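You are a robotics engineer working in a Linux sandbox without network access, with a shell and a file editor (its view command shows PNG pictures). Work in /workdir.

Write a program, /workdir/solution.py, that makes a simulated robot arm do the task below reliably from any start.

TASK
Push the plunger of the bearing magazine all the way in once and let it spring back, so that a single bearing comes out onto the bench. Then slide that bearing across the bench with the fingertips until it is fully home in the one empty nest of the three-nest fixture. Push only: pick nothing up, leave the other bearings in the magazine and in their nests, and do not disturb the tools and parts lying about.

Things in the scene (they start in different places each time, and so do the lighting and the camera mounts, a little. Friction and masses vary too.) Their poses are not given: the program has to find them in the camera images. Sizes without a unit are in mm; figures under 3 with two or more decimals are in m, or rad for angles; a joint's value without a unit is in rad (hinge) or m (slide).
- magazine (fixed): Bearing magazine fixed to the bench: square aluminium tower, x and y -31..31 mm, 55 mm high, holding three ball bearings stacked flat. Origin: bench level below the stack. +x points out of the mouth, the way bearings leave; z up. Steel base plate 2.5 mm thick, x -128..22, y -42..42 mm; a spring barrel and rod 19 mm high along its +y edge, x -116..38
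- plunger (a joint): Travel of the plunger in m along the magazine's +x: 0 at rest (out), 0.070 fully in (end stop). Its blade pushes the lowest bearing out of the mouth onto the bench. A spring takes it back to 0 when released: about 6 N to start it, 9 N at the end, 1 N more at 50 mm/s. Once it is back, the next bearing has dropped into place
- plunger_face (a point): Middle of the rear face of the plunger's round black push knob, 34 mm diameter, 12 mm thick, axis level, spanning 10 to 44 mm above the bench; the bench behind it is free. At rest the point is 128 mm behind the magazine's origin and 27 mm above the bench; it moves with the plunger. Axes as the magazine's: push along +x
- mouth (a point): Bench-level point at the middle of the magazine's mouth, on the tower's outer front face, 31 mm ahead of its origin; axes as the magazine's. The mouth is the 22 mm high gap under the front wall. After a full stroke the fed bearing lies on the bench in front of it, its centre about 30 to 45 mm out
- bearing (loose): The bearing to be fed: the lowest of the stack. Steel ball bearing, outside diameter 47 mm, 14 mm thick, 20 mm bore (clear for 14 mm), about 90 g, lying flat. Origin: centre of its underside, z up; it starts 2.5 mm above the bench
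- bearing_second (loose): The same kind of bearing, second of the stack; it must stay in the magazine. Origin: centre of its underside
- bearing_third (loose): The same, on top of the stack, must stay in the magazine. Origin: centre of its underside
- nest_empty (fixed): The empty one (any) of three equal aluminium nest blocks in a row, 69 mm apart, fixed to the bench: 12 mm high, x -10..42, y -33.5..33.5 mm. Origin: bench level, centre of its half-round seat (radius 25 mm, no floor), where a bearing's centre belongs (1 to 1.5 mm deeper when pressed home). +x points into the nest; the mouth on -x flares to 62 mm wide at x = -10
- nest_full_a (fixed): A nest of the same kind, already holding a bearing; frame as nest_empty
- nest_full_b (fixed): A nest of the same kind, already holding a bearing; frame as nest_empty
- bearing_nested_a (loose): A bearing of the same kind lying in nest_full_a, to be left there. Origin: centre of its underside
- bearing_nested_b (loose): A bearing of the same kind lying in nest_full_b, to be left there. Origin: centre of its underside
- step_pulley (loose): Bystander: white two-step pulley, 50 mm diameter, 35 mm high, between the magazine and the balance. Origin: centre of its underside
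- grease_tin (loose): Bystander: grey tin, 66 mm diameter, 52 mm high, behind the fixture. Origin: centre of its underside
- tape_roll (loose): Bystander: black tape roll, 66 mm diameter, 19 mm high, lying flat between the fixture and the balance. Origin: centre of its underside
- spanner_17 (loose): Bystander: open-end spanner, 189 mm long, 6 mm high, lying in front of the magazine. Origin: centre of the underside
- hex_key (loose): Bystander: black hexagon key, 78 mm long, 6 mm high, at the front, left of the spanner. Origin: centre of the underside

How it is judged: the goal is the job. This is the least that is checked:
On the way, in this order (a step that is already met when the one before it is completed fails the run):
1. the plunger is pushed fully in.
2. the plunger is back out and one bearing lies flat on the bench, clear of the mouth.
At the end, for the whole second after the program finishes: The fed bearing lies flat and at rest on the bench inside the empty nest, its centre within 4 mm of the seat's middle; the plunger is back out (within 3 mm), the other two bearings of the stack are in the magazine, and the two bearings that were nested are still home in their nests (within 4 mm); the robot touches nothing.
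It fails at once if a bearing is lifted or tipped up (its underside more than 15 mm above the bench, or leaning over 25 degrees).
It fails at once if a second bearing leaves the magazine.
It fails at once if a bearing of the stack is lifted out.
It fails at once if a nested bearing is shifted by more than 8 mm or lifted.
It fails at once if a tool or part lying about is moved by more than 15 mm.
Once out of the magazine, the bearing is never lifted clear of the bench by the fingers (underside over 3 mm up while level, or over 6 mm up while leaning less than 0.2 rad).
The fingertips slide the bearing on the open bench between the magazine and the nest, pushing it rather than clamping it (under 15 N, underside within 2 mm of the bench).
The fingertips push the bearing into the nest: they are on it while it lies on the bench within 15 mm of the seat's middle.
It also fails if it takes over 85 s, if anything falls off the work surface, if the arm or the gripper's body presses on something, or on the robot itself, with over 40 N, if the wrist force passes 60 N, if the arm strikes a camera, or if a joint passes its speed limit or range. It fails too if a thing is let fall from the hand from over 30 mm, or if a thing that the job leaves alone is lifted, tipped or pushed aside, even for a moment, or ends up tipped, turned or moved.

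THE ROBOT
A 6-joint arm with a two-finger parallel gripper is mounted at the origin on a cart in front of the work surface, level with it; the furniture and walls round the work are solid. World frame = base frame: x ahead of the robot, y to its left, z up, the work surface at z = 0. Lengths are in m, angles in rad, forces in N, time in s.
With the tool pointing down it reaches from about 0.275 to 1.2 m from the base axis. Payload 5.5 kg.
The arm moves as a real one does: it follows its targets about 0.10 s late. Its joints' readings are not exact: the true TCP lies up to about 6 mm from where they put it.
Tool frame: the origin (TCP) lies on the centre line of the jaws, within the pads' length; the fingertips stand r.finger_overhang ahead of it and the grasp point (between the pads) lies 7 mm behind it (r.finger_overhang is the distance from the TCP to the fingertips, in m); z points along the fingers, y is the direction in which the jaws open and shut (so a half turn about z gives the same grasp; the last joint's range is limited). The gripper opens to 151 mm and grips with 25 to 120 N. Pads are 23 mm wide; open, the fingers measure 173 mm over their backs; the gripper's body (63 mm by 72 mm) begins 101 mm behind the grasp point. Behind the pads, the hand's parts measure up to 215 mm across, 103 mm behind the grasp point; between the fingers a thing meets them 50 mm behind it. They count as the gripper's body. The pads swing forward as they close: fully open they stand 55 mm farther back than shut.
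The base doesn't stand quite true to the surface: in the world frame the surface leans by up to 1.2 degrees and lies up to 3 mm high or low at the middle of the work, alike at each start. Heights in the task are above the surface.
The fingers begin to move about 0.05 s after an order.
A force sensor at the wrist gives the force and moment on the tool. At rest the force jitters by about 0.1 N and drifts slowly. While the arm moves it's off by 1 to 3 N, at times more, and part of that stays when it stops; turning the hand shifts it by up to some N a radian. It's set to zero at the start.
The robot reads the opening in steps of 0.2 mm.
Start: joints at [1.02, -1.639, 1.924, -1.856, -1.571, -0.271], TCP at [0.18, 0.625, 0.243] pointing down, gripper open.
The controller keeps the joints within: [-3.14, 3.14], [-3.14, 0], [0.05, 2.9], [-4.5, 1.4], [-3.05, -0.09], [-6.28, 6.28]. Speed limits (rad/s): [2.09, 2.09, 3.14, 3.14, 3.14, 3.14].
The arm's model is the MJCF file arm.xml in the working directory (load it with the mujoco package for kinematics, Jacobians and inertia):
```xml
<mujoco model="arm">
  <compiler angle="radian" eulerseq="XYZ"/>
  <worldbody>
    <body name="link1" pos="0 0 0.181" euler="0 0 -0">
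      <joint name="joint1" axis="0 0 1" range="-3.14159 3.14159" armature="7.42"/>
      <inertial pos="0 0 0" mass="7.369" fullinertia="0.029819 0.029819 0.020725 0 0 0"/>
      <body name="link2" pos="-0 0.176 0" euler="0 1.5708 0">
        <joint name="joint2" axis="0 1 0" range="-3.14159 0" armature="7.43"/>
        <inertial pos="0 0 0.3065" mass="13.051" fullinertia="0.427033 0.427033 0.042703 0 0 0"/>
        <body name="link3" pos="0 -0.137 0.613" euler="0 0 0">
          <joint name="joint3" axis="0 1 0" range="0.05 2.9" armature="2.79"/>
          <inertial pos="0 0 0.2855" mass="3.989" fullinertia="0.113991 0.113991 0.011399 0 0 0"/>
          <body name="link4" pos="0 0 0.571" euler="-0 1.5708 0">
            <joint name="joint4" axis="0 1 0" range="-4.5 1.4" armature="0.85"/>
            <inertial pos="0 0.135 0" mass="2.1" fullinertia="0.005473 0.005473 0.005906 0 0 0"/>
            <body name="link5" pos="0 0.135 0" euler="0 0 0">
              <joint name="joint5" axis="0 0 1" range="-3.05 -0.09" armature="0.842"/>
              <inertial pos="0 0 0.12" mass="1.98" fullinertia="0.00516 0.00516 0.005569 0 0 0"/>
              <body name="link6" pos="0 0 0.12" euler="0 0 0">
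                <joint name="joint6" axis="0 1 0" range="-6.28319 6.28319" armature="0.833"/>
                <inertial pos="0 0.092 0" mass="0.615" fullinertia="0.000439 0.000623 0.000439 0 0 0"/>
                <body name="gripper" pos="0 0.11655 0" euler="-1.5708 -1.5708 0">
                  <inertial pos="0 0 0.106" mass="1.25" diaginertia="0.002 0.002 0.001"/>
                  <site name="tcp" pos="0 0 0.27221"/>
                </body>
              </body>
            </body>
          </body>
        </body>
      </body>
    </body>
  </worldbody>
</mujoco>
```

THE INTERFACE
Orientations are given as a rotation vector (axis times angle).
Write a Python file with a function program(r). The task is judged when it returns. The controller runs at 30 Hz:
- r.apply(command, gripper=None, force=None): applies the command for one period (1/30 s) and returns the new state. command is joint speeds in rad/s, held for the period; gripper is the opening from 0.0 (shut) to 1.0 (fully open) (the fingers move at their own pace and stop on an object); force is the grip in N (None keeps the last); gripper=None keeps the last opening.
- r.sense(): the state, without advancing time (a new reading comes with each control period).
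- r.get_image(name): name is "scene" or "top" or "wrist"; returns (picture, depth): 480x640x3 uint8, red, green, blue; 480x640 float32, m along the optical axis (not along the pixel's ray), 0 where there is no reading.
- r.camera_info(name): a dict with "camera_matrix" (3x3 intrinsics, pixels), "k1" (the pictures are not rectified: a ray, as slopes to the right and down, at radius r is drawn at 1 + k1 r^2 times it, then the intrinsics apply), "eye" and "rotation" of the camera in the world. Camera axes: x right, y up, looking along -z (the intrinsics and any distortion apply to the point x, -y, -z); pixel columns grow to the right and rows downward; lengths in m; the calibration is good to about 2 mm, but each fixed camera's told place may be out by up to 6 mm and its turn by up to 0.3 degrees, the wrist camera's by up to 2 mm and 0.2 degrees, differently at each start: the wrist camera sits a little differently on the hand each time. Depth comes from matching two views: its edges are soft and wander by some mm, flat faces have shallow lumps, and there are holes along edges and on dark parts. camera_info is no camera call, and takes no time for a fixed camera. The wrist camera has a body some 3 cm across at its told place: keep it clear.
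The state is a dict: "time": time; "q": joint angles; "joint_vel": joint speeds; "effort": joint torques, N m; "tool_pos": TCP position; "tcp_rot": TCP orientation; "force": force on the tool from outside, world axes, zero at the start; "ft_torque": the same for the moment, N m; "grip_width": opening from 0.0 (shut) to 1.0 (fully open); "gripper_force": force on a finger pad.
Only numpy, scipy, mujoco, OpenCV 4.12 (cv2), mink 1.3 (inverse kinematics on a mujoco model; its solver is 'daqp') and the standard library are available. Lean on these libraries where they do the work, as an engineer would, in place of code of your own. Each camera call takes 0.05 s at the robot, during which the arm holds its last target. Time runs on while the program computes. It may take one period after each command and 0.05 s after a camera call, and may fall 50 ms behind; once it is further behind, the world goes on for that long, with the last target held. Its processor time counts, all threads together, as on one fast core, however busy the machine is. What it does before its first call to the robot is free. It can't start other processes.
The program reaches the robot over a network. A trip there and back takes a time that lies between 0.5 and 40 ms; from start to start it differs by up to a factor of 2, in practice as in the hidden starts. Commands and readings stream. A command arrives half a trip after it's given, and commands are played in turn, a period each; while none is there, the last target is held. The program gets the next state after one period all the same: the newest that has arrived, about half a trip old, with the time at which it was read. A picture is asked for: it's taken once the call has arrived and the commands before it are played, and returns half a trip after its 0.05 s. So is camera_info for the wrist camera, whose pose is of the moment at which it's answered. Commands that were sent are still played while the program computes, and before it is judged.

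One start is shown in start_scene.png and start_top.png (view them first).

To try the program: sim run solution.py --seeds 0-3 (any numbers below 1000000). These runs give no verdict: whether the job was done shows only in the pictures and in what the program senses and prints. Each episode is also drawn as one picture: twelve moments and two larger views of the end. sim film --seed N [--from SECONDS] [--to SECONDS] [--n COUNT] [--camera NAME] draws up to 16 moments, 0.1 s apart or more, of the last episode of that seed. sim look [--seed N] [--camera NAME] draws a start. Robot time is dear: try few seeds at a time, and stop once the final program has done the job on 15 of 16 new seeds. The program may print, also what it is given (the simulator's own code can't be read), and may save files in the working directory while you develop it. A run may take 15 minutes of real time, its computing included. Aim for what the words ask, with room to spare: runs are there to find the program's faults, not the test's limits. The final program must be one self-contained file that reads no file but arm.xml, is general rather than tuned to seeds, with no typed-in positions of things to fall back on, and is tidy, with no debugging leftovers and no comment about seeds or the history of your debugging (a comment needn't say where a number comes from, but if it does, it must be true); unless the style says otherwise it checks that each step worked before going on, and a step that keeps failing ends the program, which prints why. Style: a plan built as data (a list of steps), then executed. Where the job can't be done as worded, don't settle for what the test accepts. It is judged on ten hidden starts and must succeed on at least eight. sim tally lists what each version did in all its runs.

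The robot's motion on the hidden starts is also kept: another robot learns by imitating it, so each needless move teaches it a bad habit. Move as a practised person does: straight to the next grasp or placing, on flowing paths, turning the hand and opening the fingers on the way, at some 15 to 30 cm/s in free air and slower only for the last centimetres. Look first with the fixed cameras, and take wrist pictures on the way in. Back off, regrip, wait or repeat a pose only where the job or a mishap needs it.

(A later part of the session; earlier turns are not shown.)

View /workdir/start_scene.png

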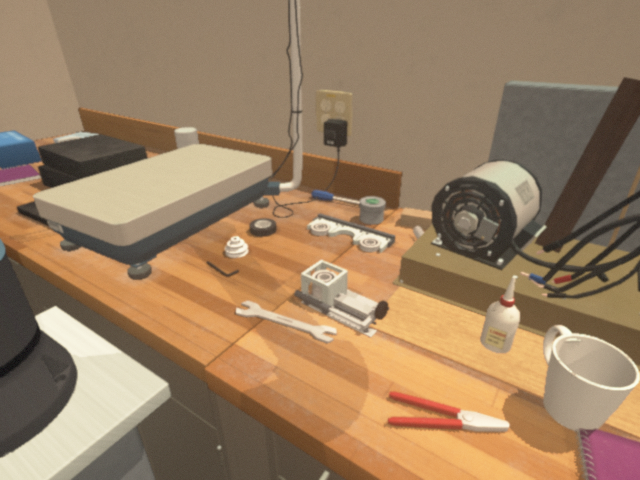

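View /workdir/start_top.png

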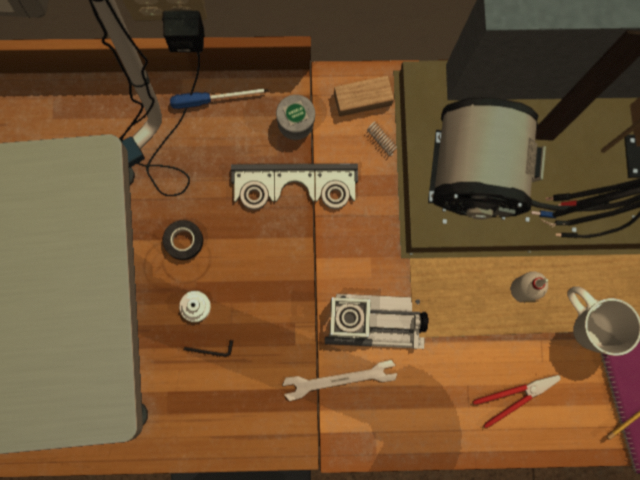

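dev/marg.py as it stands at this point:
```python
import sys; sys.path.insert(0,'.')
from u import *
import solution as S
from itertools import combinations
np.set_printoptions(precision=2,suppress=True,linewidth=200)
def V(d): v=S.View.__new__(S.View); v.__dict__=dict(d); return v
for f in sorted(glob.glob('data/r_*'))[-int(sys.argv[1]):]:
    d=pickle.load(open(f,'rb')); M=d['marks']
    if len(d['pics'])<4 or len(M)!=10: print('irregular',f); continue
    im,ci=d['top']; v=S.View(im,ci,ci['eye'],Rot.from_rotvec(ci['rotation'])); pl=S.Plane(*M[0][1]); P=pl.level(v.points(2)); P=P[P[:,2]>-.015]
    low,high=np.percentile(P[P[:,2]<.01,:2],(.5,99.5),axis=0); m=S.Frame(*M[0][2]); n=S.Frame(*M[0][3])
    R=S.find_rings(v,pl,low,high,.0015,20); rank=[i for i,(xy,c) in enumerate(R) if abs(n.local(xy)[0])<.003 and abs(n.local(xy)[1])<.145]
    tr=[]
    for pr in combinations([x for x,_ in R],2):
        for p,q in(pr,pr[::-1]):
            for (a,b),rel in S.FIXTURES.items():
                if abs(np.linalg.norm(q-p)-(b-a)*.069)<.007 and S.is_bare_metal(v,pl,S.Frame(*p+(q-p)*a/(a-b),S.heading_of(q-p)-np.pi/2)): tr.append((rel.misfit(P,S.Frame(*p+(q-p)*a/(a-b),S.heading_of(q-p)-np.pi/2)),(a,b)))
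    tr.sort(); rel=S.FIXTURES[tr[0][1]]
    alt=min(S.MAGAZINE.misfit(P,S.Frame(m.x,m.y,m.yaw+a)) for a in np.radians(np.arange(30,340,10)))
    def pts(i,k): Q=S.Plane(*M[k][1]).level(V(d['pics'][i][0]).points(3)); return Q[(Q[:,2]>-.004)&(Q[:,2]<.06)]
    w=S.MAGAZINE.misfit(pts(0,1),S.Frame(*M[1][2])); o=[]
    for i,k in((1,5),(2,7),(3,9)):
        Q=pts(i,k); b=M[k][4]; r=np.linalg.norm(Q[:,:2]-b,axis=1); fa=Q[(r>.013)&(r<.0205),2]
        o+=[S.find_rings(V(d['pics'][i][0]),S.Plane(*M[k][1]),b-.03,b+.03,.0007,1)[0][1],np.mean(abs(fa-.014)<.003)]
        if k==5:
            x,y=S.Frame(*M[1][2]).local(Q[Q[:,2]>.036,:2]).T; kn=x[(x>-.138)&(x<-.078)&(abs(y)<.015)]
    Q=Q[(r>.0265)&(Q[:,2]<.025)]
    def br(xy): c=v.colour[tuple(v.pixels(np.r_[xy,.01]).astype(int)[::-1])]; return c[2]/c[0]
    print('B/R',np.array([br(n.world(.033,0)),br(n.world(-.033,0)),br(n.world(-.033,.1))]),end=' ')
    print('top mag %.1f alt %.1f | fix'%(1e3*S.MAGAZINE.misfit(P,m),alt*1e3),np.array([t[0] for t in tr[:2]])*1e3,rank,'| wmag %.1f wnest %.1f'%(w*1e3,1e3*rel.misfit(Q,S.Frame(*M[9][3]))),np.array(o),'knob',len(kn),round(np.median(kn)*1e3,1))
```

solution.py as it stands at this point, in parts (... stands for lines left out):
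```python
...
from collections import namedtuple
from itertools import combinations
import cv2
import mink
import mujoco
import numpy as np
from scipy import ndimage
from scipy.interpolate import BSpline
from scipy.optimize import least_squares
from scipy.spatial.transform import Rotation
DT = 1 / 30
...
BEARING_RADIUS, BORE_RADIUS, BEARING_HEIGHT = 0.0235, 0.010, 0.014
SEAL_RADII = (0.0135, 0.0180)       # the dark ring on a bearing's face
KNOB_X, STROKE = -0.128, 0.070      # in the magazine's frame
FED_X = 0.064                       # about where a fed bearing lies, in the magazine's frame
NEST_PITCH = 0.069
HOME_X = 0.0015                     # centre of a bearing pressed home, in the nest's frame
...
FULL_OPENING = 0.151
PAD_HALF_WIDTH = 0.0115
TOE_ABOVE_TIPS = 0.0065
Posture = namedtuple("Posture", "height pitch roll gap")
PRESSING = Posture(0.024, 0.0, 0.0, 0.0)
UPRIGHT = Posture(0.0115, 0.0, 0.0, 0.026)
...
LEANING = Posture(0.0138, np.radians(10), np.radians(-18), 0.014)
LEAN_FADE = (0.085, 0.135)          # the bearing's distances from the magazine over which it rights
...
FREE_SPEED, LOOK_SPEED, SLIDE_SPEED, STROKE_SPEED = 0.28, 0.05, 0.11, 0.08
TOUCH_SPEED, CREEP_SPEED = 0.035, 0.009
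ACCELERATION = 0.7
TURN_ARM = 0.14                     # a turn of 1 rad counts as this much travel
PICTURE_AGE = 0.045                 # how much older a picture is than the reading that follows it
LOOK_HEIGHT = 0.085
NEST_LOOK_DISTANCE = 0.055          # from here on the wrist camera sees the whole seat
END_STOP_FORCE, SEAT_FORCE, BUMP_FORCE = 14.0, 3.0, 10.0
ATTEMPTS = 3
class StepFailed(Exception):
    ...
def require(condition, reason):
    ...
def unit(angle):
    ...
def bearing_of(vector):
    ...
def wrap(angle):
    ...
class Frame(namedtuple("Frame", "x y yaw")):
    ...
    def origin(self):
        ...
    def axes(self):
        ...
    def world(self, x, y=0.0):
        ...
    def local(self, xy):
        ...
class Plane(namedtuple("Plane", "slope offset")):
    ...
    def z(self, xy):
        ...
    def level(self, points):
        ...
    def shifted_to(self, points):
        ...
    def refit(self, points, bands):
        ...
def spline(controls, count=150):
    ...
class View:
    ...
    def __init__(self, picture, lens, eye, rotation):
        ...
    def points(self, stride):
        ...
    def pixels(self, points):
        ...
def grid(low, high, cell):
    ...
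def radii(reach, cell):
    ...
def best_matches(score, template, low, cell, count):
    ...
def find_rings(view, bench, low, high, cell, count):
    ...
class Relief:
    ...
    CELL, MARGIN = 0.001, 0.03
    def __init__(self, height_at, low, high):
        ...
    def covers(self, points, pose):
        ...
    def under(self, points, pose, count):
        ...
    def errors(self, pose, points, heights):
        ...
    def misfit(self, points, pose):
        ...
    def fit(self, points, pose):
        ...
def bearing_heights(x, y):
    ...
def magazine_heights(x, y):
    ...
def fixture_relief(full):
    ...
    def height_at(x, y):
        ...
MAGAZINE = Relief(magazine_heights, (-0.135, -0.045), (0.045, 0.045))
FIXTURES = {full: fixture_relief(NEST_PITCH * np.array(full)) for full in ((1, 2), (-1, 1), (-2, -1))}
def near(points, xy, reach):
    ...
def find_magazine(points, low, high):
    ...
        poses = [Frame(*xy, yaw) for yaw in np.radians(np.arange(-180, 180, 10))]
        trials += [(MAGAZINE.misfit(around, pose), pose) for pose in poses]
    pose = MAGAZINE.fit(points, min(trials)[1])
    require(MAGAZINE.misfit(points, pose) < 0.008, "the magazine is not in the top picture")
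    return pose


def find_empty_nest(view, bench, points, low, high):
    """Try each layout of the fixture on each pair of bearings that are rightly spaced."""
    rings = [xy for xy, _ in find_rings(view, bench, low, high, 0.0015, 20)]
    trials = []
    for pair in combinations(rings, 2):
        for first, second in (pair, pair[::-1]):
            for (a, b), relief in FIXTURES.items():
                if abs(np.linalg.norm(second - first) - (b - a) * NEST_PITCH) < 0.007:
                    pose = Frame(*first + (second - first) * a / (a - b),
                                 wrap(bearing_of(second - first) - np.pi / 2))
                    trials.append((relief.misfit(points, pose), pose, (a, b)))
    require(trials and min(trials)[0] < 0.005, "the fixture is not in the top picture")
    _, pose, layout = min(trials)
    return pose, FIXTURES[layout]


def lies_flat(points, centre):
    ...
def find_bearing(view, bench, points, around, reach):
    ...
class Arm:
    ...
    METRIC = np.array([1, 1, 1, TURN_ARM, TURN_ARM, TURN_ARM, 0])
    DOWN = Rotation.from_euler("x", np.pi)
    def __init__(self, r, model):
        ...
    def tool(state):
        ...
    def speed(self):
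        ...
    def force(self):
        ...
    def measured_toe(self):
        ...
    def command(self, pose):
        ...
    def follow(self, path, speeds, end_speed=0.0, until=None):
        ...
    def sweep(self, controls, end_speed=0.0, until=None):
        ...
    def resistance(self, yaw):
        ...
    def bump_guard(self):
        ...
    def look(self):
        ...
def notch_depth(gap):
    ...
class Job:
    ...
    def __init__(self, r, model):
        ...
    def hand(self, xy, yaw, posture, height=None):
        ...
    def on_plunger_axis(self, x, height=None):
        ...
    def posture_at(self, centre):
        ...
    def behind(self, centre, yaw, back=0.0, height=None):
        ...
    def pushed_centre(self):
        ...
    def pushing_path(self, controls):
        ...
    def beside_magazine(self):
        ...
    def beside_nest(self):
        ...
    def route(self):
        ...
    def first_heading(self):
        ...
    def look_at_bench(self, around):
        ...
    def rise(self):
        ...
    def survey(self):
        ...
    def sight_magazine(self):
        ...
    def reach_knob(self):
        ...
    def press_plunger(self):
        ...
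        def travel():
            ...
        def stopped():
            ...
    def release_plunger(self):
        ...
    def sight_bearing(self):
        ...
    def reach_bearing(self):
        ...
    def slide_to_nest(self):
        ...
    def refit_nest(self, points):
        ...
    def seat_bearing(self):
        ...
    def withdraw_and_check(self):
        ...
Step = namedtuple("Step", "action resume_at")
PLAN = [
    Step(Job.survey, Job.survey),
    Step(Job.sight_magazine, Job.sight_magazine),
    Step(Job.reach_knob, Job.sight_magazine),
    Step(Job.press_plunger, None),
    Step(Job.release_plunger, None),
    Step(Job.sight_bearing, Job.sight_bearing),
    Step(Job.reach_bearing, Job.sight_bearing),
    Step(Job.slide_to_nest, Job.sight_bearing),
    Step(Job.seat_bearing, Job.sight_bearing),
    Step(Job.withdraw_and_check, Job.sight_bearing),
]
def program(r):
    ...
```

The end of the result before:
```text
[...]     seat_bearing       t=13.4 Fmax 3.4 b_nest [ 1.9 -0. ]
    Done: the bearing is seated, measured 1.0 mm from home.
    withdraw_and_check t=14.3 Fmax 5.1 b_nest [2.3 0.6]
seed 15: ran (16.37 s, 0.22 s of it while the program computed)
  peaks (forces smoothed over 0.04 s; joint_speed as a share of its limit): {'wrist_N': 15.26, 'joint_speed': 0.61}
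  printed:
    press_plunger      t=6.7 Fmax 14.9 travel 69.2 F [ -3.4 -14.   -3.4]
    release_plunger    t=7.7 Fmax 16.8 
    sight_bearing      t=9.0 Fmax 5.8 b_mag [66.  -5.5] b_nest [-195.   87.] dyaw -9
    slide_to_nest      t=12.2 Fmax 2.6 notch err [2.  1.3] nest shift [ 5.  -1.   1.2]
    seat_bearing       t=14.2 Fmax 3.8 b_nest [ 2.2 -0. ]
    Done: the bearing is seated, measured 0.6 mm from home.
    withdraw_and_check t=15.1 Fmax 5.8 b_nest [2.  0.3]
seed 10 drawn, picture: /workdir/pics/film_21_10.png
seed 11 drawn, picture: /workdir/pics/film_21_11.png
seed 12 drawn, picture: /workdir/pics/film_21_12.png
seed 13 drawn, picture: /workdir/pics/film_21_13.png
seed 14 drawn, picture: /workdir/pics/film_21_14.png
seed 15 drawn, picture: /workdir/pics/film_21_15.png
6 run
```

```bash
cd /workdir; sed -i 's/-np.pi\/2)),(a,b)))/-np.pi\/2)),(a,b),tuple((1e3*n.local(p+(q-p)*a\/(a-b))).round()),round(float(S.wrap(S.heading_of(q-p)-np.pi\/2-n.yaw)),2)))/; s/^    print(.B\/R/    print([(round(float(t[0])*1e3,1),t[1],[int(x) for x in t[2]],t[3]) for t in tr[:3]]);print(\x27B\/R/' dev/marg.py; python dev/marg.py 10
```

View /workdir/pics/film_21_10.png

```text
[(3.7, (1, 2), [0, 0], 0.0), (4.5, (-1, 1), [2, 72], 0.03), (5.0, (-2, -1), [-4, 135], 0.05)]
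B/R [1.07 0.31 0.36] top mag 5.2 alt 9.2 | fix [3.72 4.49] [1, 2] | wmag 4.2 wnest 1.4 [0.62 0.99 0.68 1.   0.66 0.98] knob 73 -118.9
[(3.7, (-1, 1), [0, 0], 0.0), (5.5, (1, 2), [12, -68], 0.09), (5.6, (-2, -1), [12, 71], -0.09)]
B/R [1.   0.41 0.28] top mag 5.3 alt 9.3 | fix [3.72 5.53] [1, 2] | wmag 3.8 wnest 1.4 [0.57 0.99 0.65 1.   0.72 0.98] knob 71 -117.7
[(3.8, (-2, -1), [0, 0], 0.0), (5.0, (1, 2), [-6, -138], -0.09), (5.4, (-1, 1), [3, -70], -0.04)]
B/R [1.04 0.4  0.5 ] top mag 5.6 alt 9.7 | fix [3.79 5.02] [1, 2] | wmag 4.0 wnest 1.3 [0.67 0.99 0.73 0.99 0.74 0.97] knob 62 -119.0
[(4.0, (-1, 1), [0, 0], 0.0), (5.4, (-2, -1), [12, 76], -0.08), (5.5, (1, 2), [12, -62], 0.09)]
B/R [1.05 0.39 0.27] top mag 5.4 alt 8.1 | fix [3.97 5.41] [1, 2] | wmag 4.1 wnest 1.4 [0.63 0.97 0.71 0.99 0.72 0.99] knob 78 -118.5
[(3.5, (1, 2), [0, 0], 0.0), (4.5, (-1, 1), [3, 71], 0.04), (4.6, (-2, -1), [-6, 141], 0.08)]
B/R [0.9  0.34 0.4 ] top mag 5.1 alt 9.1 | fix [3.53 4.51] [1, 2] | wmag 3.8 wnest 1.4 [0.53 1.   0.6  1.   0.51 0.98] knob 72 -119.8
[(3.8, (1, 2), [0, 0], 0.0), (5.0, (-1, 1), [3, 71], 0.04), (5.2, (-2, -1), [-6, 135], 0.09)]
B/R [0.82 0.38 0.39] top mag 5.1 alt 9.9 | fix [3.76 5.  ] [0, 2] | wmag 4.1 wnest 1.4 [0.62 0.98 0.7  0.99 0.69 0.99] knob 74 -117.9
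[(3.5, (-1, 1), [0, 0], 0.0), (5.5, (1, 2), [11, -77], 0.08), (5.5, (-2, -1), [11, 61], -0.09)]
B/R [0.85 0.4  0.35] top mag 5.5 alt 9.4 | fix [3.49 5.49] [1, 2] | wmag 4.1 wnest 1.4 [0.55 0.99 0.62 0.99 0.66 0.99] knob 65 -116.1
[(3.7, (1, 2), [0, 0], 0.0), (5.0, (-1, 1), [3, 71], 0.04), (5.2, (-2, -1), [-6, 135], 0.09)]
B/R [1.02 0.42 0.45] top mag 4.9 alt 8.3 | fix [3.65 4.96] [1, 2] | wmag 3.8 wnest 1.4 [0.59 0.99 0.7  0.99 0.72 0.98] knob 63 -118.5
[(3.9, (-1, 1), [0, 0], 0.0), (5.8, (-2, -1), [12, 73], -0.08), (6.1, (1, 2), [12, -65], 0.09)]
B/R [0.84 0.38 0.32] top mag 5.4 alt 9.6 | fix [3.88 5.76] [1, 2] | wmag 4.1 wnest 1.4 [0.45 0.99 0.56 0.99 0.45 1.  ] knob 80 -117.9
[(4.2, (1, 2), [0, 0], 0.0), (5.1, (-1, 1), [2, 68], 0.03), (5.7, (-2, -1), [-5, 141], 0.06)]
B/R [1.02 0.37 0.41] top mag 5.6 alt 9.0 | fix [4.18 5.14] [1, 2] | wmag 3.7 wnest 1.4 [0.54 0.99 0.62 0.99 0.62 0.99] knob 68 -115.6
```

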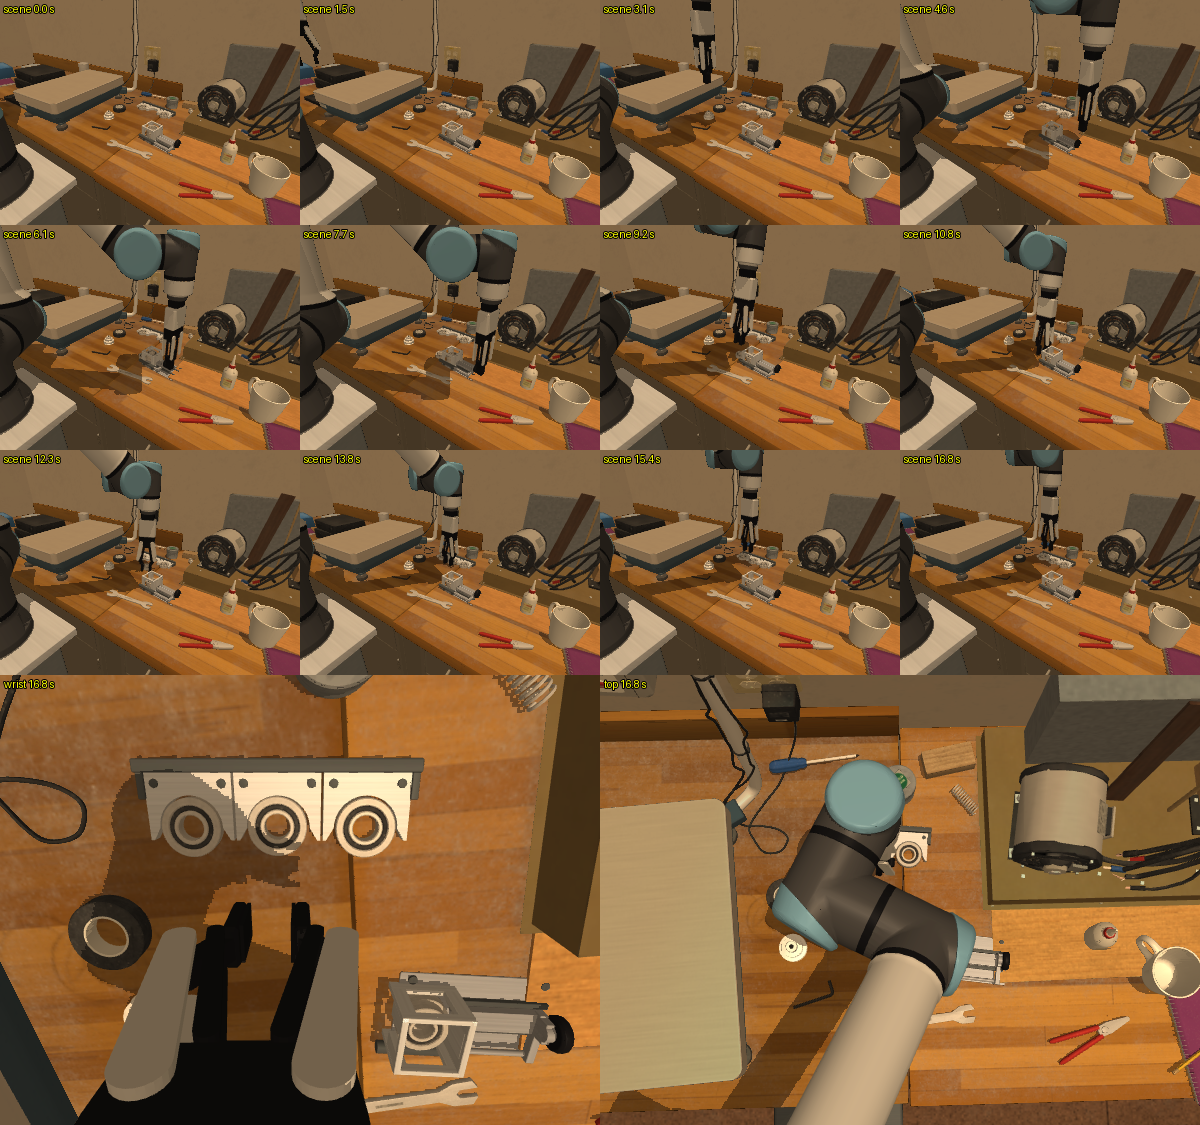

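```bash
cd /workdir; python - <<'E'
s=open('solution.py').read()
a=s.index("def is_bare_metal"); b=s.index("def find_empty_nest")
s=s[:a]+'''def looks_empty(view, bench, nest):
    """Whether wood shows in the seat and the block's far bluer metal shows behind it."""
    def blueness(x):
        xy = np.array([nest.world(x, y) for y in np.linspace(-0.02, 0.02, 15)])
        pixels = view.pixels(np.c_[xy, bench.z(xy) + 0.012][None])
        colours = cv2.remap(view.colour, pixels, None, cv2.INTER_LINEAR)[0] + 1.0
        return np.median(colours[:, 2] / colours[:, 0])
    return blueness(0.033) > 1.4 * blueness(0.0)


'''+s[b:]
s=s.replace("is_bare_metal","looks_empty")
s=s.replace('''            require(len(knob) and np.median(knob) < KNOB_X + 0.016, "the plunger has not sprung back")''','''            require(len(knob) and np.percentile(knob, 20) < KNOB_X + 0.012,
                    "the plunger has not sprung back")''')
open('solution.py','w').write(s)
E
sed -i 's/is_bare_metal/looks_empty/; s/round(np.median(kn)\*1e3,1)/np.percentile(kn,[5,10,20,50])*1e3/' dev/marg.py; python dev/marg.py 14 | sed 's/B.*knob/   knob/'
```

```text
[(4.0, (-1, 1), [0, 0], 0.0), (122.8, (-2, -1), [26, -456], -2.95), (140.9, (-1, 1), [70, -460], 1.74)]
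   knob 55 [-123.89 -122.75 -121.15 -117.56]
[(3.7, (1, 2), [0, 0], 0.0), (123.8, (-2, -1), [-71, -396], -3.13)]
   knob 62 [-129.72 -125.54 -123.1  -119.14]
[(4.0, (-1, 1), [0, 0], 0.0), (14.4, (-1, 1), [65, -32], -2.03), (128.0, (-2, -1), [-1, -462], -2.97)]
   knob 50 [-128.13 -127.29 -124.56 -121.15]
[(3.8, (-2, -1), [0, 0], 0.0), (13.4, (-1, 1), [63, -113], 1.96)]
   knob 37 [-121.59 -121.11 -119.23 -117.29]
[(3.7, (1, 2), [0, 0], 0.0), (123.8, (-2, -1), [-71, -396], -3.13)]
   knob 73 [-125.48 -123.58 -122.08 -118.92]
[(3.7, (-1, 1), [0, 0], 0.0), (13.3, (-1, 1), [69, -54], 1.8), (123.3, (-2, -1), [-51, -450], -3.13)]
   knob 71 [-122.7  -122.15 -120.35 -117.67]
[(3.8, (-2, -1), [0, 0], 0.0), (13.4, (-1, 1), [63, -113], 1.96)]
   knob 62 [-126.86 -126.23 -122.63 -118.96]
[(4.0, (-1, 1), [0, 0], 0.0), (10.0, (-1, 1), [-247, -94], 1.08), (128.6, (-2, -1), [54, -461], -2.92)]
   knob 78 [-126.13 -124.08 -122.33 -118.49]
[(3.5, (1, 2), [0, 0], 0.0), (126.2, (-2, -1), [8, -390], -3.0), (144.3, (-1, 1), [51, -398], 1.7)]
   knob 72 [-125.85 -124.75 -123.29 -119.78]
[(3.8, (1, 2), [0, 0], 0.0), (11.1, (-1, 1), [-256, -18], 0.66), (11.2, (-1, 1), [-256, -13], 0.7)]
   knob 74 [-123.65 -122.71 -121.23 -117.86]
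[(3.5, (-1, 1), [0, 0], 0.0), (127.4, (-2, -1), [41, -460], -2.89), (160.0, (-1, 1), [82, -464], 1.78)]
   knob 65 [-123.43 -121.11 -119.79 -116.06]
[(3.7, (1, 2), [0, 0], 0.0), (128.2, (-2, -1), [26, -372], -2.98), (148.4, (-1, 1), [68, -378], 1.71)]
   knob 63 [-126.33 -122.88 -121.96 -118.55]
[(3.9, (-1, 1), [0, 0], 0.0), (151.6, (-1, 1), [70, -445], 1.77)]
   knob 80 [-123.96 -123.14 -121.4  -117.91]
[(4.2, (1, 2), [0, 0], 0.0), (126.8, (-2, -1), [0, -354], -2.96)]
   knob 68 [-122.39 -120.28 -119.31 -115.55]
```

```bash
cd /workdir; sed -i 's/np.percentile(knob, 20)/np.percentile(knob, 10)/' solution.py; cat > dev/fault.py <<'E'

_fb=find_bearing; _n=[0]
def find_bearing(*a):
    _n[0]+=1; b=_fb(*a)
    return b+[0,.013] if _n[0]==1 else b
_cr=Arm.creep; _c=[0]
def _creep(s,p,f):
    _c[0]+=1
    return True if _c[0]==2 else _cr(s,p,f)
Arm.creep=_creep
E
cat solution.py dev/fault.py dev/tail.py > dev/fault_run.py; sim run dev/fault_run.py --seeds 10-11; awk 'length>105' solution.py; sed -n '1,55p;335,640p' solution.py
```

```text
seed 10: ran (24.39 s, 0.2 s of it while the program computed)
  peaks (forces smoothed over 0.04 s; joint_speed as a share of its limit): {'wrist_N': 21.59, 'joint_speed': 0.6}
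  printed:
    press_plunger      t=7.0 Fmax 20.9 travel 70.4 F [  0.8 -16.6 -12.6]
    release_plunger    t=8.0 Fmax 23.6 
    sight_bearing      t=9.3 Fmax 3.8 b_mag [79.  -1.6] b_nest [-172.  -55.] dyaw -2
    slide_to_nest      t=12.3 Fmax 3.3 notch err [3.5 1.3] nest shift [0. 0. 0.]
    slide_to_nest failed: no bearing lies flat where one is expected.
    sight_bearing      t=13.6 Fmax 1.6 b_mag [  90.7 -128. ] b_nest [-45. -49.] dyaw -2
    slide_to_nest      t=15.3 Fmax 1.8 notch err [-2.2  0.6] nest shift [ 7.1 -2.4  9. ]
    seat_bearing       t=19.3 Fmax 2.2 b_nest [-3.5 -0. ]
    withdraw_and_check t=20.2 Fmax 3.4 b_nest [-3.2  1.1]
    withdraw_and_check failed: the bearing lies 4.8 mm from home.
    sight_bearing      t=20.5 Fmax 1.7 b_mag [ 142.3 -174.5] b_nest [-3.  1.] dyaw -3
    slide_to_nest      t=21.4 Fmax 0.6 notch err [12.9 -0.7] nest shift [0. 0. 0.]
    seat_bearing       t=22.2 Fmax 4.9 b_nest [3.1 0.3]
    Done: the bearing is seated, measured 0.8 mm from home.
    withdraw_and_check t=23.1 Fmax 6.4 b_nest [2.  0.6]
seed 11: ran (18.51 s, 0.25 s of it while the program computed)
  peaks (forces smoothed over 0.04 s; joint_speed as a share of its limit): {'wrist_N': 21.78, 'joint_speed': 0.6}
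  printed:
    press_plunger      t=7.0 Fmax 20.9 travel 71.0 F [ -0.5 -17.1 -12.1]
    release_plunger    t=8.0 Fmax 23.5 
    sight_bearing      t=9.4 Fmax 4.5 b_mag [77.9  1.4] b_nest [-203.   57.] dyaw -5
    slide_to_nest      t=12.3 Fmax 2.4 notch err [-0.8  0.6] nest shift [ 3.6  1.  11.5]
    seat_bearing       t=13.5 Fmax 2.0 b_nest [-3.5 -0. ]
    withdraw_and_check t=14.4 Fmax 2.2 b_nest [-2.5  0.4]
    withdraw_and_check failed: the bearing lies 4.0 mm from home.
    sight_bearing      t=14.7 Fmax 1.6 b_mag [  37.9 -204.7] b_nest [-2. -0.] dyaw -5
    slide_to_nest      t=15.6 Fmax 0.5 notch err [14.  -1.7] nest shift [0. 0. 0.]
    seat_bearing       t=16.3 Fmax 4.5 b_nest [ 4.6 -0.1]
    Done: the bearing is seated, measured 1.1 mm from home.
    withdraw_and_check t=17.2 Fmax 6.2 b_nest [ 2.5 -0.5]
seed 10 drawn, picture: /workdir/pics/film_23_10.png
seed 11 drawn, picture: /workdir/pics/film_23_11.png
2 run
        """Control points of a track that leaves along the hand's heading and enters the nest squarely."""
"""Feed one bearing from the magazine and slide it into the empty nest.

The top camera finds the magazine and the empty nest; wrist pictures taken on the way refine
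them. The shut fingers press the plunger. The slightly parted fingers then form a notch that
steers the bearing across the bench. Both pushes end on a rise in the wrist force.
Units: m, rad, N, s. Heights are measured from the bench.
"""
from collections import namedtuple
from itertools import combinations

import cv2
import mink
import mujoco
import numpy as np
from scipy import ndimage
from scipy.interpolate import BSpline
from scipy.optimize import least_squares
from scipy.spatial.transform import Rotation

DT = 1 / 30

# The parts
BEARING_RADIUS, BORE_RADIUS, BEARING_HEIGHT = 0.0235, 0.010, 0.014
SEAL_RADII = (0.0135, 0.0180)       # the dark ring on a bearing's face
KNOB_X, STROKE = -0.128, 0.070      # in the magazine's frame
FED_X = 0.064                       # about where a fed bearing lies, in the magazine's frame
NEST_PITCH = 0.069
HOME_X = 0.0015                     # centre of a bearing pressed home, in the nest's frame

# The hand. It is steered by its toe: a point between the pads' leading edges, just above the tips.
FULL_OPENING = 0.151
PAD_HALF_WIDTH = 0.0115
TOE_ABOVE_TIPS = 0.0065
Posture = namedtuple("Posture", "height pitch gap")
PRESSING = Posture(0.024, 0.0, 0.0)
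SLIDING = Posture(0.0125, 0.0, 0.026)
# Beside the magazine the fingers stay close together to clear the tower and the spring barrel,
# and lean forward so that the heels of the pads clear flat tools on the bench.
CONFINED = Posture(0.0130, np.radians(10), 0.016)
CONFINED_RANGE = (0.080, 0.130)     # distances of the bearing from the magazine: confined to free

# Motion
FREE_SPEED, LOOK_SPEED, SLIDE_SPEED, STROKE_SPEED = 0.28, 0.07, 0.11, 0.08
TOUCH_SPEED, CREEP_SPEED = 0.035, 0.009
ACCELERATION = 0.7
TURN_ARM = 0.14                     # a turn of 1 rad counts as this much travel
PICTURE_AGE = 0.045                 # how much older a picture is than the reading that follows it
LOOK_HEIGHT = 0.095
NEST_LOOK_DISTANCE = 0.055          # from here on the wrist camera sees the whole seat
END_STOP_FORCE, SEAT_FORCE, BUMP_FORCE, JAM_FORCE = 4.5, 3.0, 10.0, 25.0    # rises that end a move

ATTEMPTS = 3


class StepFailed(Exception):
# ---------------------------------------------------------------- motion

class Arm:
    """Moves the toe along paths of poses: x, y, z, yaw, pitch and the gap of the fingers."""
    METRIC = np.array([1, 1, 1, TURN_ARM, TURN_ARM, 0])
    DOWN = Rotation.from_euler("x", np.pi)

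    def __init__(self, r, model):
        self.r = r
        self.state = r.sense()
        self.joints = mink.Configuration(model, np.array(self.state["q"]))
        self.task = mink.FrameTask("tcp", "site", position_cost=1.0, orientation_cost=1.0)
        self.limits = [mink.ConfigurationLimit(model)]
        self.toe = np.array([PAD_HALF_WIDTH, 0, r.finger_overhang - TOE_ABOVE_TIPS])
        tcp, turn = self.tool(self.state)
        self.pose = np.r_[tcp + turn.apply(self.toe), (turn * self.DOWN).as_euler("ZYX")[:2],
                          self.state["grip_width"] * FULL_OPENING]
        self.velocity = np.zeros(6)
        self.lens = r.camera_info("wrist")
        self.mount = (turn.inv().apply(self.lens["eye"] - tcp),
                      turn.inv() * Rotation.from_rotvec(self.lens["rotation"]))

    @staticmethod
    def tool(state):
        return np.array(state["tool_pos"]), Rotation.from_rotvec(state["tcp_rot"])

    @property
    def speed(self):
        return np.linalg.norm(self.velocity * self.METRIC)

    @property
    def force(self):
        return np.array(self.state["force"])

    def measured_toe(self):
        tcp, turn = self.tool(self.state)
        return tcp + turn.apply(self.toe)

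    def command(self, pose):
        turn = Rotation.from_euler("ZY", pose[3:5]) * self.DOWN
        self.task.set_target(mink.SE3.from_rotation_and_translation(
            mink.SO3.from_matrix(turn.as_matrix()), pose[:3] - turn.apply(self.toe)))
        before = self.joints.q
        for _ in range(2):
            rates = mink.solve_ik(self.joints, [self.task], DT, "daqp", limits=self.limits)
            self.joints.integrate_inplace(rates, DT)
        self.state = self.r.apply((self.joints.q - before) / DT,
                                  gripper=float(np.clip(pose[5] / FULL_OPENING, 0, 1)), force=25)
        self.pose, self.velocity = pose, (pose - self.pose) / DT

    def follow(self, path, speeds, end_speed=0.0, until=None):
        """Run along a path within its speed limits; True if until() cut the run short."""
        steps = np.diff(path, axis=0)
        lengths = np.maximum(np.linalg.norm(steps * self.METRIC, axis=1), 1e-9)
        bends = np.linalg.norm(np.diff(steps[:, :3] / lengths[:, None], axis=0), axis=1) / lengths[1:]
        squares = np.broadcast_to(speeds, len(path)) ** 2
        squares[1:-1] = np.minimum(squares[1:-1], ACCELERATION / (bends + 1e-9))
        squares[0], squares[-1] = self.speed ** 2, end_speed ** 2
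        gain = 2 * ACCELERATION * np.r_[0, np.cumsum(lengths)]
        squares = np.minimum(np.minimum.accumulate(squares - gain) + gain,
                             np.minimum.accumulate((squares + gain)[::-1])[::-1] - gain)
        speeds = np.sqrt(np.maximum(squares, 0))
        times = np.r_[0, np.cumsum(2 * lengths / (speeds[1:] + speeds[:-1]))]
        ticks = np.linspace(0, times[-1], max(1, round(times[-1] / DT)) + 1)[1:]
        for pose in np.transpose([np.interp(ticks, times, column) for column in path.T]):
            self.command(pose)
            if until and until():
                self.velocity = np.zeros(6)
                return True
        if not end_speed:
            self.velocity = np.zeros(6)
        return False

    def sweep(self, controls, end_speed=0.0, until=None):
        """Flow on from the present motion along control points, given as (pose, speed limit)."""
        rows = [np.r_[self.pose, max(self.speed, controls[0][1])]]
        if self.speed:
            rows.append(rows[0] + np.r_[self.velocity * 0.12, 0])
        path = spline(rows + [np.r_[pose, speed] for pose, speed in controls])
        return self.follow(path[:, :-1], path[:, -1], end_speed, until)

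    def resistance(self, yaw):
        """A gauge of the force that opposes a push along yaw, counted from now."""
        zero = self.force
        return lambda: (zero - self.force)[:2] @ unit(yaw)

    def creep(self, pose, force):
        """Edge forward to a pose; True if the resistance rose by force before it was reached."""
        resistance = self.resistance(pose[3])
        return self.follow(np.linspace(self.pose, pose, 30), CREEP_SPEED,
                           until=lambda: resistance() > force)

    def bump_guard(self):
        zero = self.force
        return lambda: np.linalg.norm(self.force - zero) > BUMP_FORCE

    def look(self):
        """A wrist picture, and where the hand was when it was taken."""
        before, picture, after = self.state, self.r.get_image("wrist"), self.r.sense()
        share = 1 - PICTURE_AGE / max(after["time"] - before["time"], PICTURE_AGE)
        (tcp0, turn0), (tcp1, turn1) = self.tool(before), self.tool(after)
        tcp = tcp0 + share * (tcp1 - tcp0)
        turn = turn0 * (turn0.inv() * turn1) ** share
        self.state = after
        view = View(picture, self.lens, tcp + turn.apply(self.mount[0]), turn * self.mount[1])
        return view, Frame(*(tcp + turn.apply(self.toe))[:2], (turn * self.DOWN).as_euler("ZYX")[0])


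def notch_depth(gap):
    """How far ahead of the toe the centre of a bearing lies that touches both pads."""
    return np.sqrt(BEARING_RADIUS ** 2 - (gap / 2) ** 2)


# ---------------------------------------------------------------- the job

class Job:
    """What is known of the scene, and the steps that the plan is made of."""

    def __init__(self, r, model):
        self.r = r
        self.arm = Arm(r, model)
        self.bench = self.magazine = self.nest = self.fixture = self.bearing = None
        self.spring_force = None

    def hand(self, xy, yaw, posture, height=None):
        z = self.bench.z(xy) + (posture.height if height is None else height)
        return np.r_[xy, z, yaw, posture[1:]]

    def on_plunger_axis(self, x, height=None):
        return self.hand(self.magazine.world(x), self.magazine.yaw, PRESSING, height)

    def posture_at(self, centre):
        share = np.interp(np.linalg.norm(centre - self.magazine.origin), CONFINED_RANGE, (0, 1))
        share = share * share * (3 - 2 * share)
        return Posture(*(1 - share) * np.array(CONFINED) + share * np.array(SLIDING))

    def behind(self, centre, yaw, back=0.0, height=None):
        """The hand's pose for pushing a bearing at centre along yaw, drawn back from it a little."""
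        posture = self.posture_at(centre)
        return self.hand(centre - (notch_depth(posture.gap) + back) * unit(yaw), yaw, posture, height)

    def pushed_centre(self):
        pose = self.arm.pose
        return pose[:2] + notch_depth(pose[5]) * unit(pose[3])

    def pushing_path(self, controls):
        """The bearing's track along control points, and the hand's poses that drive it."""
        track = spline(controls, 80)
        yaws = np.unwrap(heading_of(np.gradient(track, axis=0, edge_order=2)))
        path = np.array([self.behind(centre, yaw) for centre, yaw in zip(track, yaws)])
        path += np.linspace(1, 0, len(path))[:, None] ** 2 * (self.arm.pose - path[0])
        return track, path

    def beside_magazine(self):
        return np.linalg.norm(self.bearing - self.magazine.origin) < CONFINED_RANGE[0]

    def beside_nest(self):
        return np.linalg.norm(self.bearing - self.nest.origin) < NEST_LOOK_DISTANCE + 0.01

    def route(self):
        """Control points of a track that leaves along the hand's heading and enters the nest squarely."""
        run, ahead = -self.nest.local(self.bearing)[0], unit(self.arm.pose[3])
        return [self.bearing, self.bearing + 0.14 * run * ahead, self.bearing + 0.42 * run * ahead,
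                self.nest.world(-0.37 * run), self.nest.origin]

    def first_heading(self):
        """Along the tower's face while the bearing is next to it, else towards the nest's mouth."""
        if self.beside_magazine():
            return wrap(self.magazine.yaw - np.pi / 2)
        lead = 0.4 * self.nest.local(self.bearing)[0]
        return heading_of(self.nest.world(lead + 0.01) - self.bearing)

    def look_at_bench(self, around):
        """Take a wrist picture and refit the bench to it."""
        view, toe = self.arm.look()
        points = near(view.points(3), around, 0.25)
        local = near(points, around, 0.11)[::2]
        local = local[~MAGAZINE.covers(local, self.magazine)]
        self.bench = self.bench.shifted_to(local).refit(local, (0.0025, 0.002, 0.0015, 0.0015))
        points = self.bench.level(points)
        return view, toe, points[(points[:, 2] > -0.004) & (points[:, 2] < 0.06)]

    def rise(self):
        """Lift the hand straight up if it is down among the parts."""
        pose = self.arm.pose.copy()
        if pose[2] < self.bench.z(pose[:2]) + LOOK_HEIGHT - 0.01:
            pose[:2] -= 0.004 * unit(pose[3])
            pose[2] = self.bench.z(pose[:2]) + LOOK_HEIGHT
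            self.arm.sweep([(pose, SLIDE_SPEED)])

    def survey(self):
        lens = self.r.camera_info("top")
        view = View(self.r.get_image("top"), lens, lens["eye"], Rotation.from_rotvec(lens["rotation"]))
        points = view.points(2)
        self.bench = Plane(np.zeros(2), 0.0).refit(points[::7], (0.025, 0.012, 0.008, 0.006, 0.005))
        points = self.bench.level(points)
        points = points[points[:, 2] > -0.015]
        low, high = np.percentile(points[points[:, 2] < 0.01, :2], (0.5, 99.5), axis=0)
        self.magazine = find_magazine(points, low, high)
        self.nest, self.fixture = find_empty_nest(view, self.bench, points, low, high)

    def sight_magazine(self):
        """Swing round the base and down over the magazine, and place it exactly in passing."""
        self.rise()
        start, over = self.arm.pose, self.on_plunger_axis(-0.045, 0.16)
        controls = [(over, FREE_SPEED), (self.on_plunger_axis(-0.090, 0.125), FREE_SPEED)]
        if np.linalg.norm(start[:2] - over[:2]) > 0.3:
            for share in (0.7, 0.35):
                via = start + share * (over - start)
                via[:2] *= max(1, 0.43 / np.linalg.norm(via[:2]))     # keep off the arm's inner limit
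                via[2], via[5] = start[2], 0.0
                controls.insert(0, (via, FREE_SPEED))
        self.arm.sweep(controls, LOOK_SPEED)
        _, _, points = self.look_at_bench(self.magazine.origin)
        found = MAGAZINE.fit(points, self.magazine)
        require(MAGAZINE.misfit(points, found) < 0.007, "the wrist camera does not see the magazine")
        # The top camera's error is much the same at the nest as it is here.
        self.nest = Frame(*self.nest.origin + found.origin - self.magazine.origin, self.nest.yaw)
        self.magazine = found

    def reach_knob(self):
        bumped = self.arm.sweep([(self.on_plunger_axis(KNOB_X - 0.020, 0.085), FREE_SPEED),
                                 (self.on_plunger_axis(KNOB_X - 0.020, 0.045), 0.15),
                                 (self.on_plunger_axis(KNOB_X - 0.018), 0.10),
                                 (self.on_plunger_axis(KNOB_X - 0.005), 0.05)],
                                TOUCH_SPEED, self.arm.bump_guard())
        require(not bumped, "the fingers met something on the way behind the knob")
        self.spring_force = self.arm.resistance(self.magazine.yaw)

    def press_plunger(self):
        """Run most of the stroke, then creep until the force rises above the spring's."""
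        stop = KNOB_X + STROKE
        xs = np.linspace(self.magazine.local(self.arm.pose[:2])[0], stop - 0.003, 100)
        speeds = np.interp(xs, [KNOB_X + 0.002, KNOB_X + 0.008, stop - 0.014, stop - 0.003],
                           [TOUCH_SPEED, STROKE_SPEED, STROKE_SPEED, CREEP_SPEED])
        felt = self.arm.follow(np.array([self.on_plunger_axis(x) for x in xs]), speeds, CREEP_SPEED,
                               lambda: self.spring_force() > JAM_FORCE)
        felt = felt or self.arm.creep(self.on_plunger_axis(stop + 0.008), END_STOP_FORCE)
        travel = self.magazine.local(self.arm.measured_toe()[:2])[0] - KNOB_X
        require(felt, "the plunger's end stop was not felt")
        require(travel > STROKE - 0.007, f"the plunger stuck at {1000 * travel:.0f} mm")

    def release_plunger(self):
        """Draw back with the knob until it is at rest, and lift away behind it."""
        self.arm.sweep([(self.on_plunger_axis(KNOB_X + 0.020), 0.13),
                        (self.on_plunger_axis(KNOB_X - 0.002), 0.13),
                        (self.on_plunger_axis(KNOB_X - 0.012), 0.13),
                        (self.on_plunger_axis(KNOB_X - 0.012, 0.05), 0.15)], 0.12)
        require(abs(self.spring_force()) < 6, "the fingers are not free of the knob")
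        self.bearing = self.magazine.world(FED_X)

    def sight_bearing(self):
        """Cross over the parts, turning and parting the fingers, and find the bearing below."""
        start = self.arm.pose
        above = self.behind(self.bearing, self.first_heading(), 0.008, LOOK_HEIGHT)
        controls = [above]
        if np.linalg.norm(start[:2] - above[:2]) > 0.1:
            # Coming from the knob: look a little early, while the knob is still in view.
            controls = [start + share * (above - start) for share in (0.1, 0.72, 0.92)]
            for control, extra_height in zip(controls, (0.015, 0.02, 0.0)):
                control[2] = above[2] + extra_height
            controls[-1][3:] = above[3:]
        self.arm.sweep([(control, FREE_SPEED) for control in controls], LOOK_SPEED)
        view, _, points = self.look_at_bench(self.bearing)
        self.bearing = find_bearing(view, self.bench, points, self.bearing, 0.04)
        if self.beside_magazine():
            require(self.magazine.local(self.bearing)[0] > 0.031 + BEARING_RADIUS,
                    "the bearing is not clear of the mouth")
            x, y = self.magazine.local(points[points[:, 2] > 0.036, :2]).T
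            knob = x[(x > KNOB_X - 0.01) & (x < KNOB_X + 0.05) & (np.abs(y) < 0.015)]
            require(len(knob) and np.percentile(knob, 10) < KNOB_X + 0.012,
                    "the plunger has not sprung back")
        elif self.beside_nest():
            self.refit_nest(points)

    def reach_bearing(self):
        yaw = self.first_heading()
        bumped = self.arm.sweep([(self.behind(self.bearing, yaw, 0.008, 0.075), 0.20),
                                 (self.behind(self.bearing, yaw, 0.008, 0.045), 0.15),
                                 (self.behind(self.bearing, yaw, 0.008, 0.022), 0.08),
                                 (self.behind(self.bearing, yaw, 0.007), 0.05),
                                 (self.behind(self.bearing, yaw), TOUCH_SPEED)],
                                TOUCH_SPEED, self.arm.bump_guard())
        require(not bumped, "the fingers met something on the way behind the bearing")

    def slide_to_nest(self):
        """Steer the bearing to just before the nest, and place the nest exactly from there."""
        start = self.bearing
        if self.beside_nest():
            return
        track, path = self.pushing_path(self.route())
        far = np.linalg.norm(track - self.nest.origin, axis=1) > NEST_LOOK_DISTANCE
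        speeds = np.interp(np.linalg.norm(track - start, axis=1), (0, 0.025), (TOUCH_SPEED, SLIDE_SPEED))
        bumped = self.arm.follow(path[far], speeds[far], 0.05, self.arm.bump_guard())
        self.bearing = self.pushed_centre()
        require(not bumped, "the slide was blocked")
        view, toe, points = self.look_at_bench(self.bearing)
        expected = toe.world(notch_depth(self.arm.pose[5]))
        self.bearing = find_bearing(view, self.bench, points, expected, 0.02)
        require(np.linalg.norm(self.bearing - expected) < 0.007, "the bearing has left the fingers")
        self.refit_nest(points)
        # The bearing is in the notch, so its seeming offset from there is the camera's error.
        self.nest = Frame(*self.nest.origin + expected - self.bearing, self.nest.yaw)

    def refit_nest(self, points):
        points = points[(np.linalg.norm(points[:, :2] - self.bearing, axis=1) > BEARING_RADIUS + 0.003)
```

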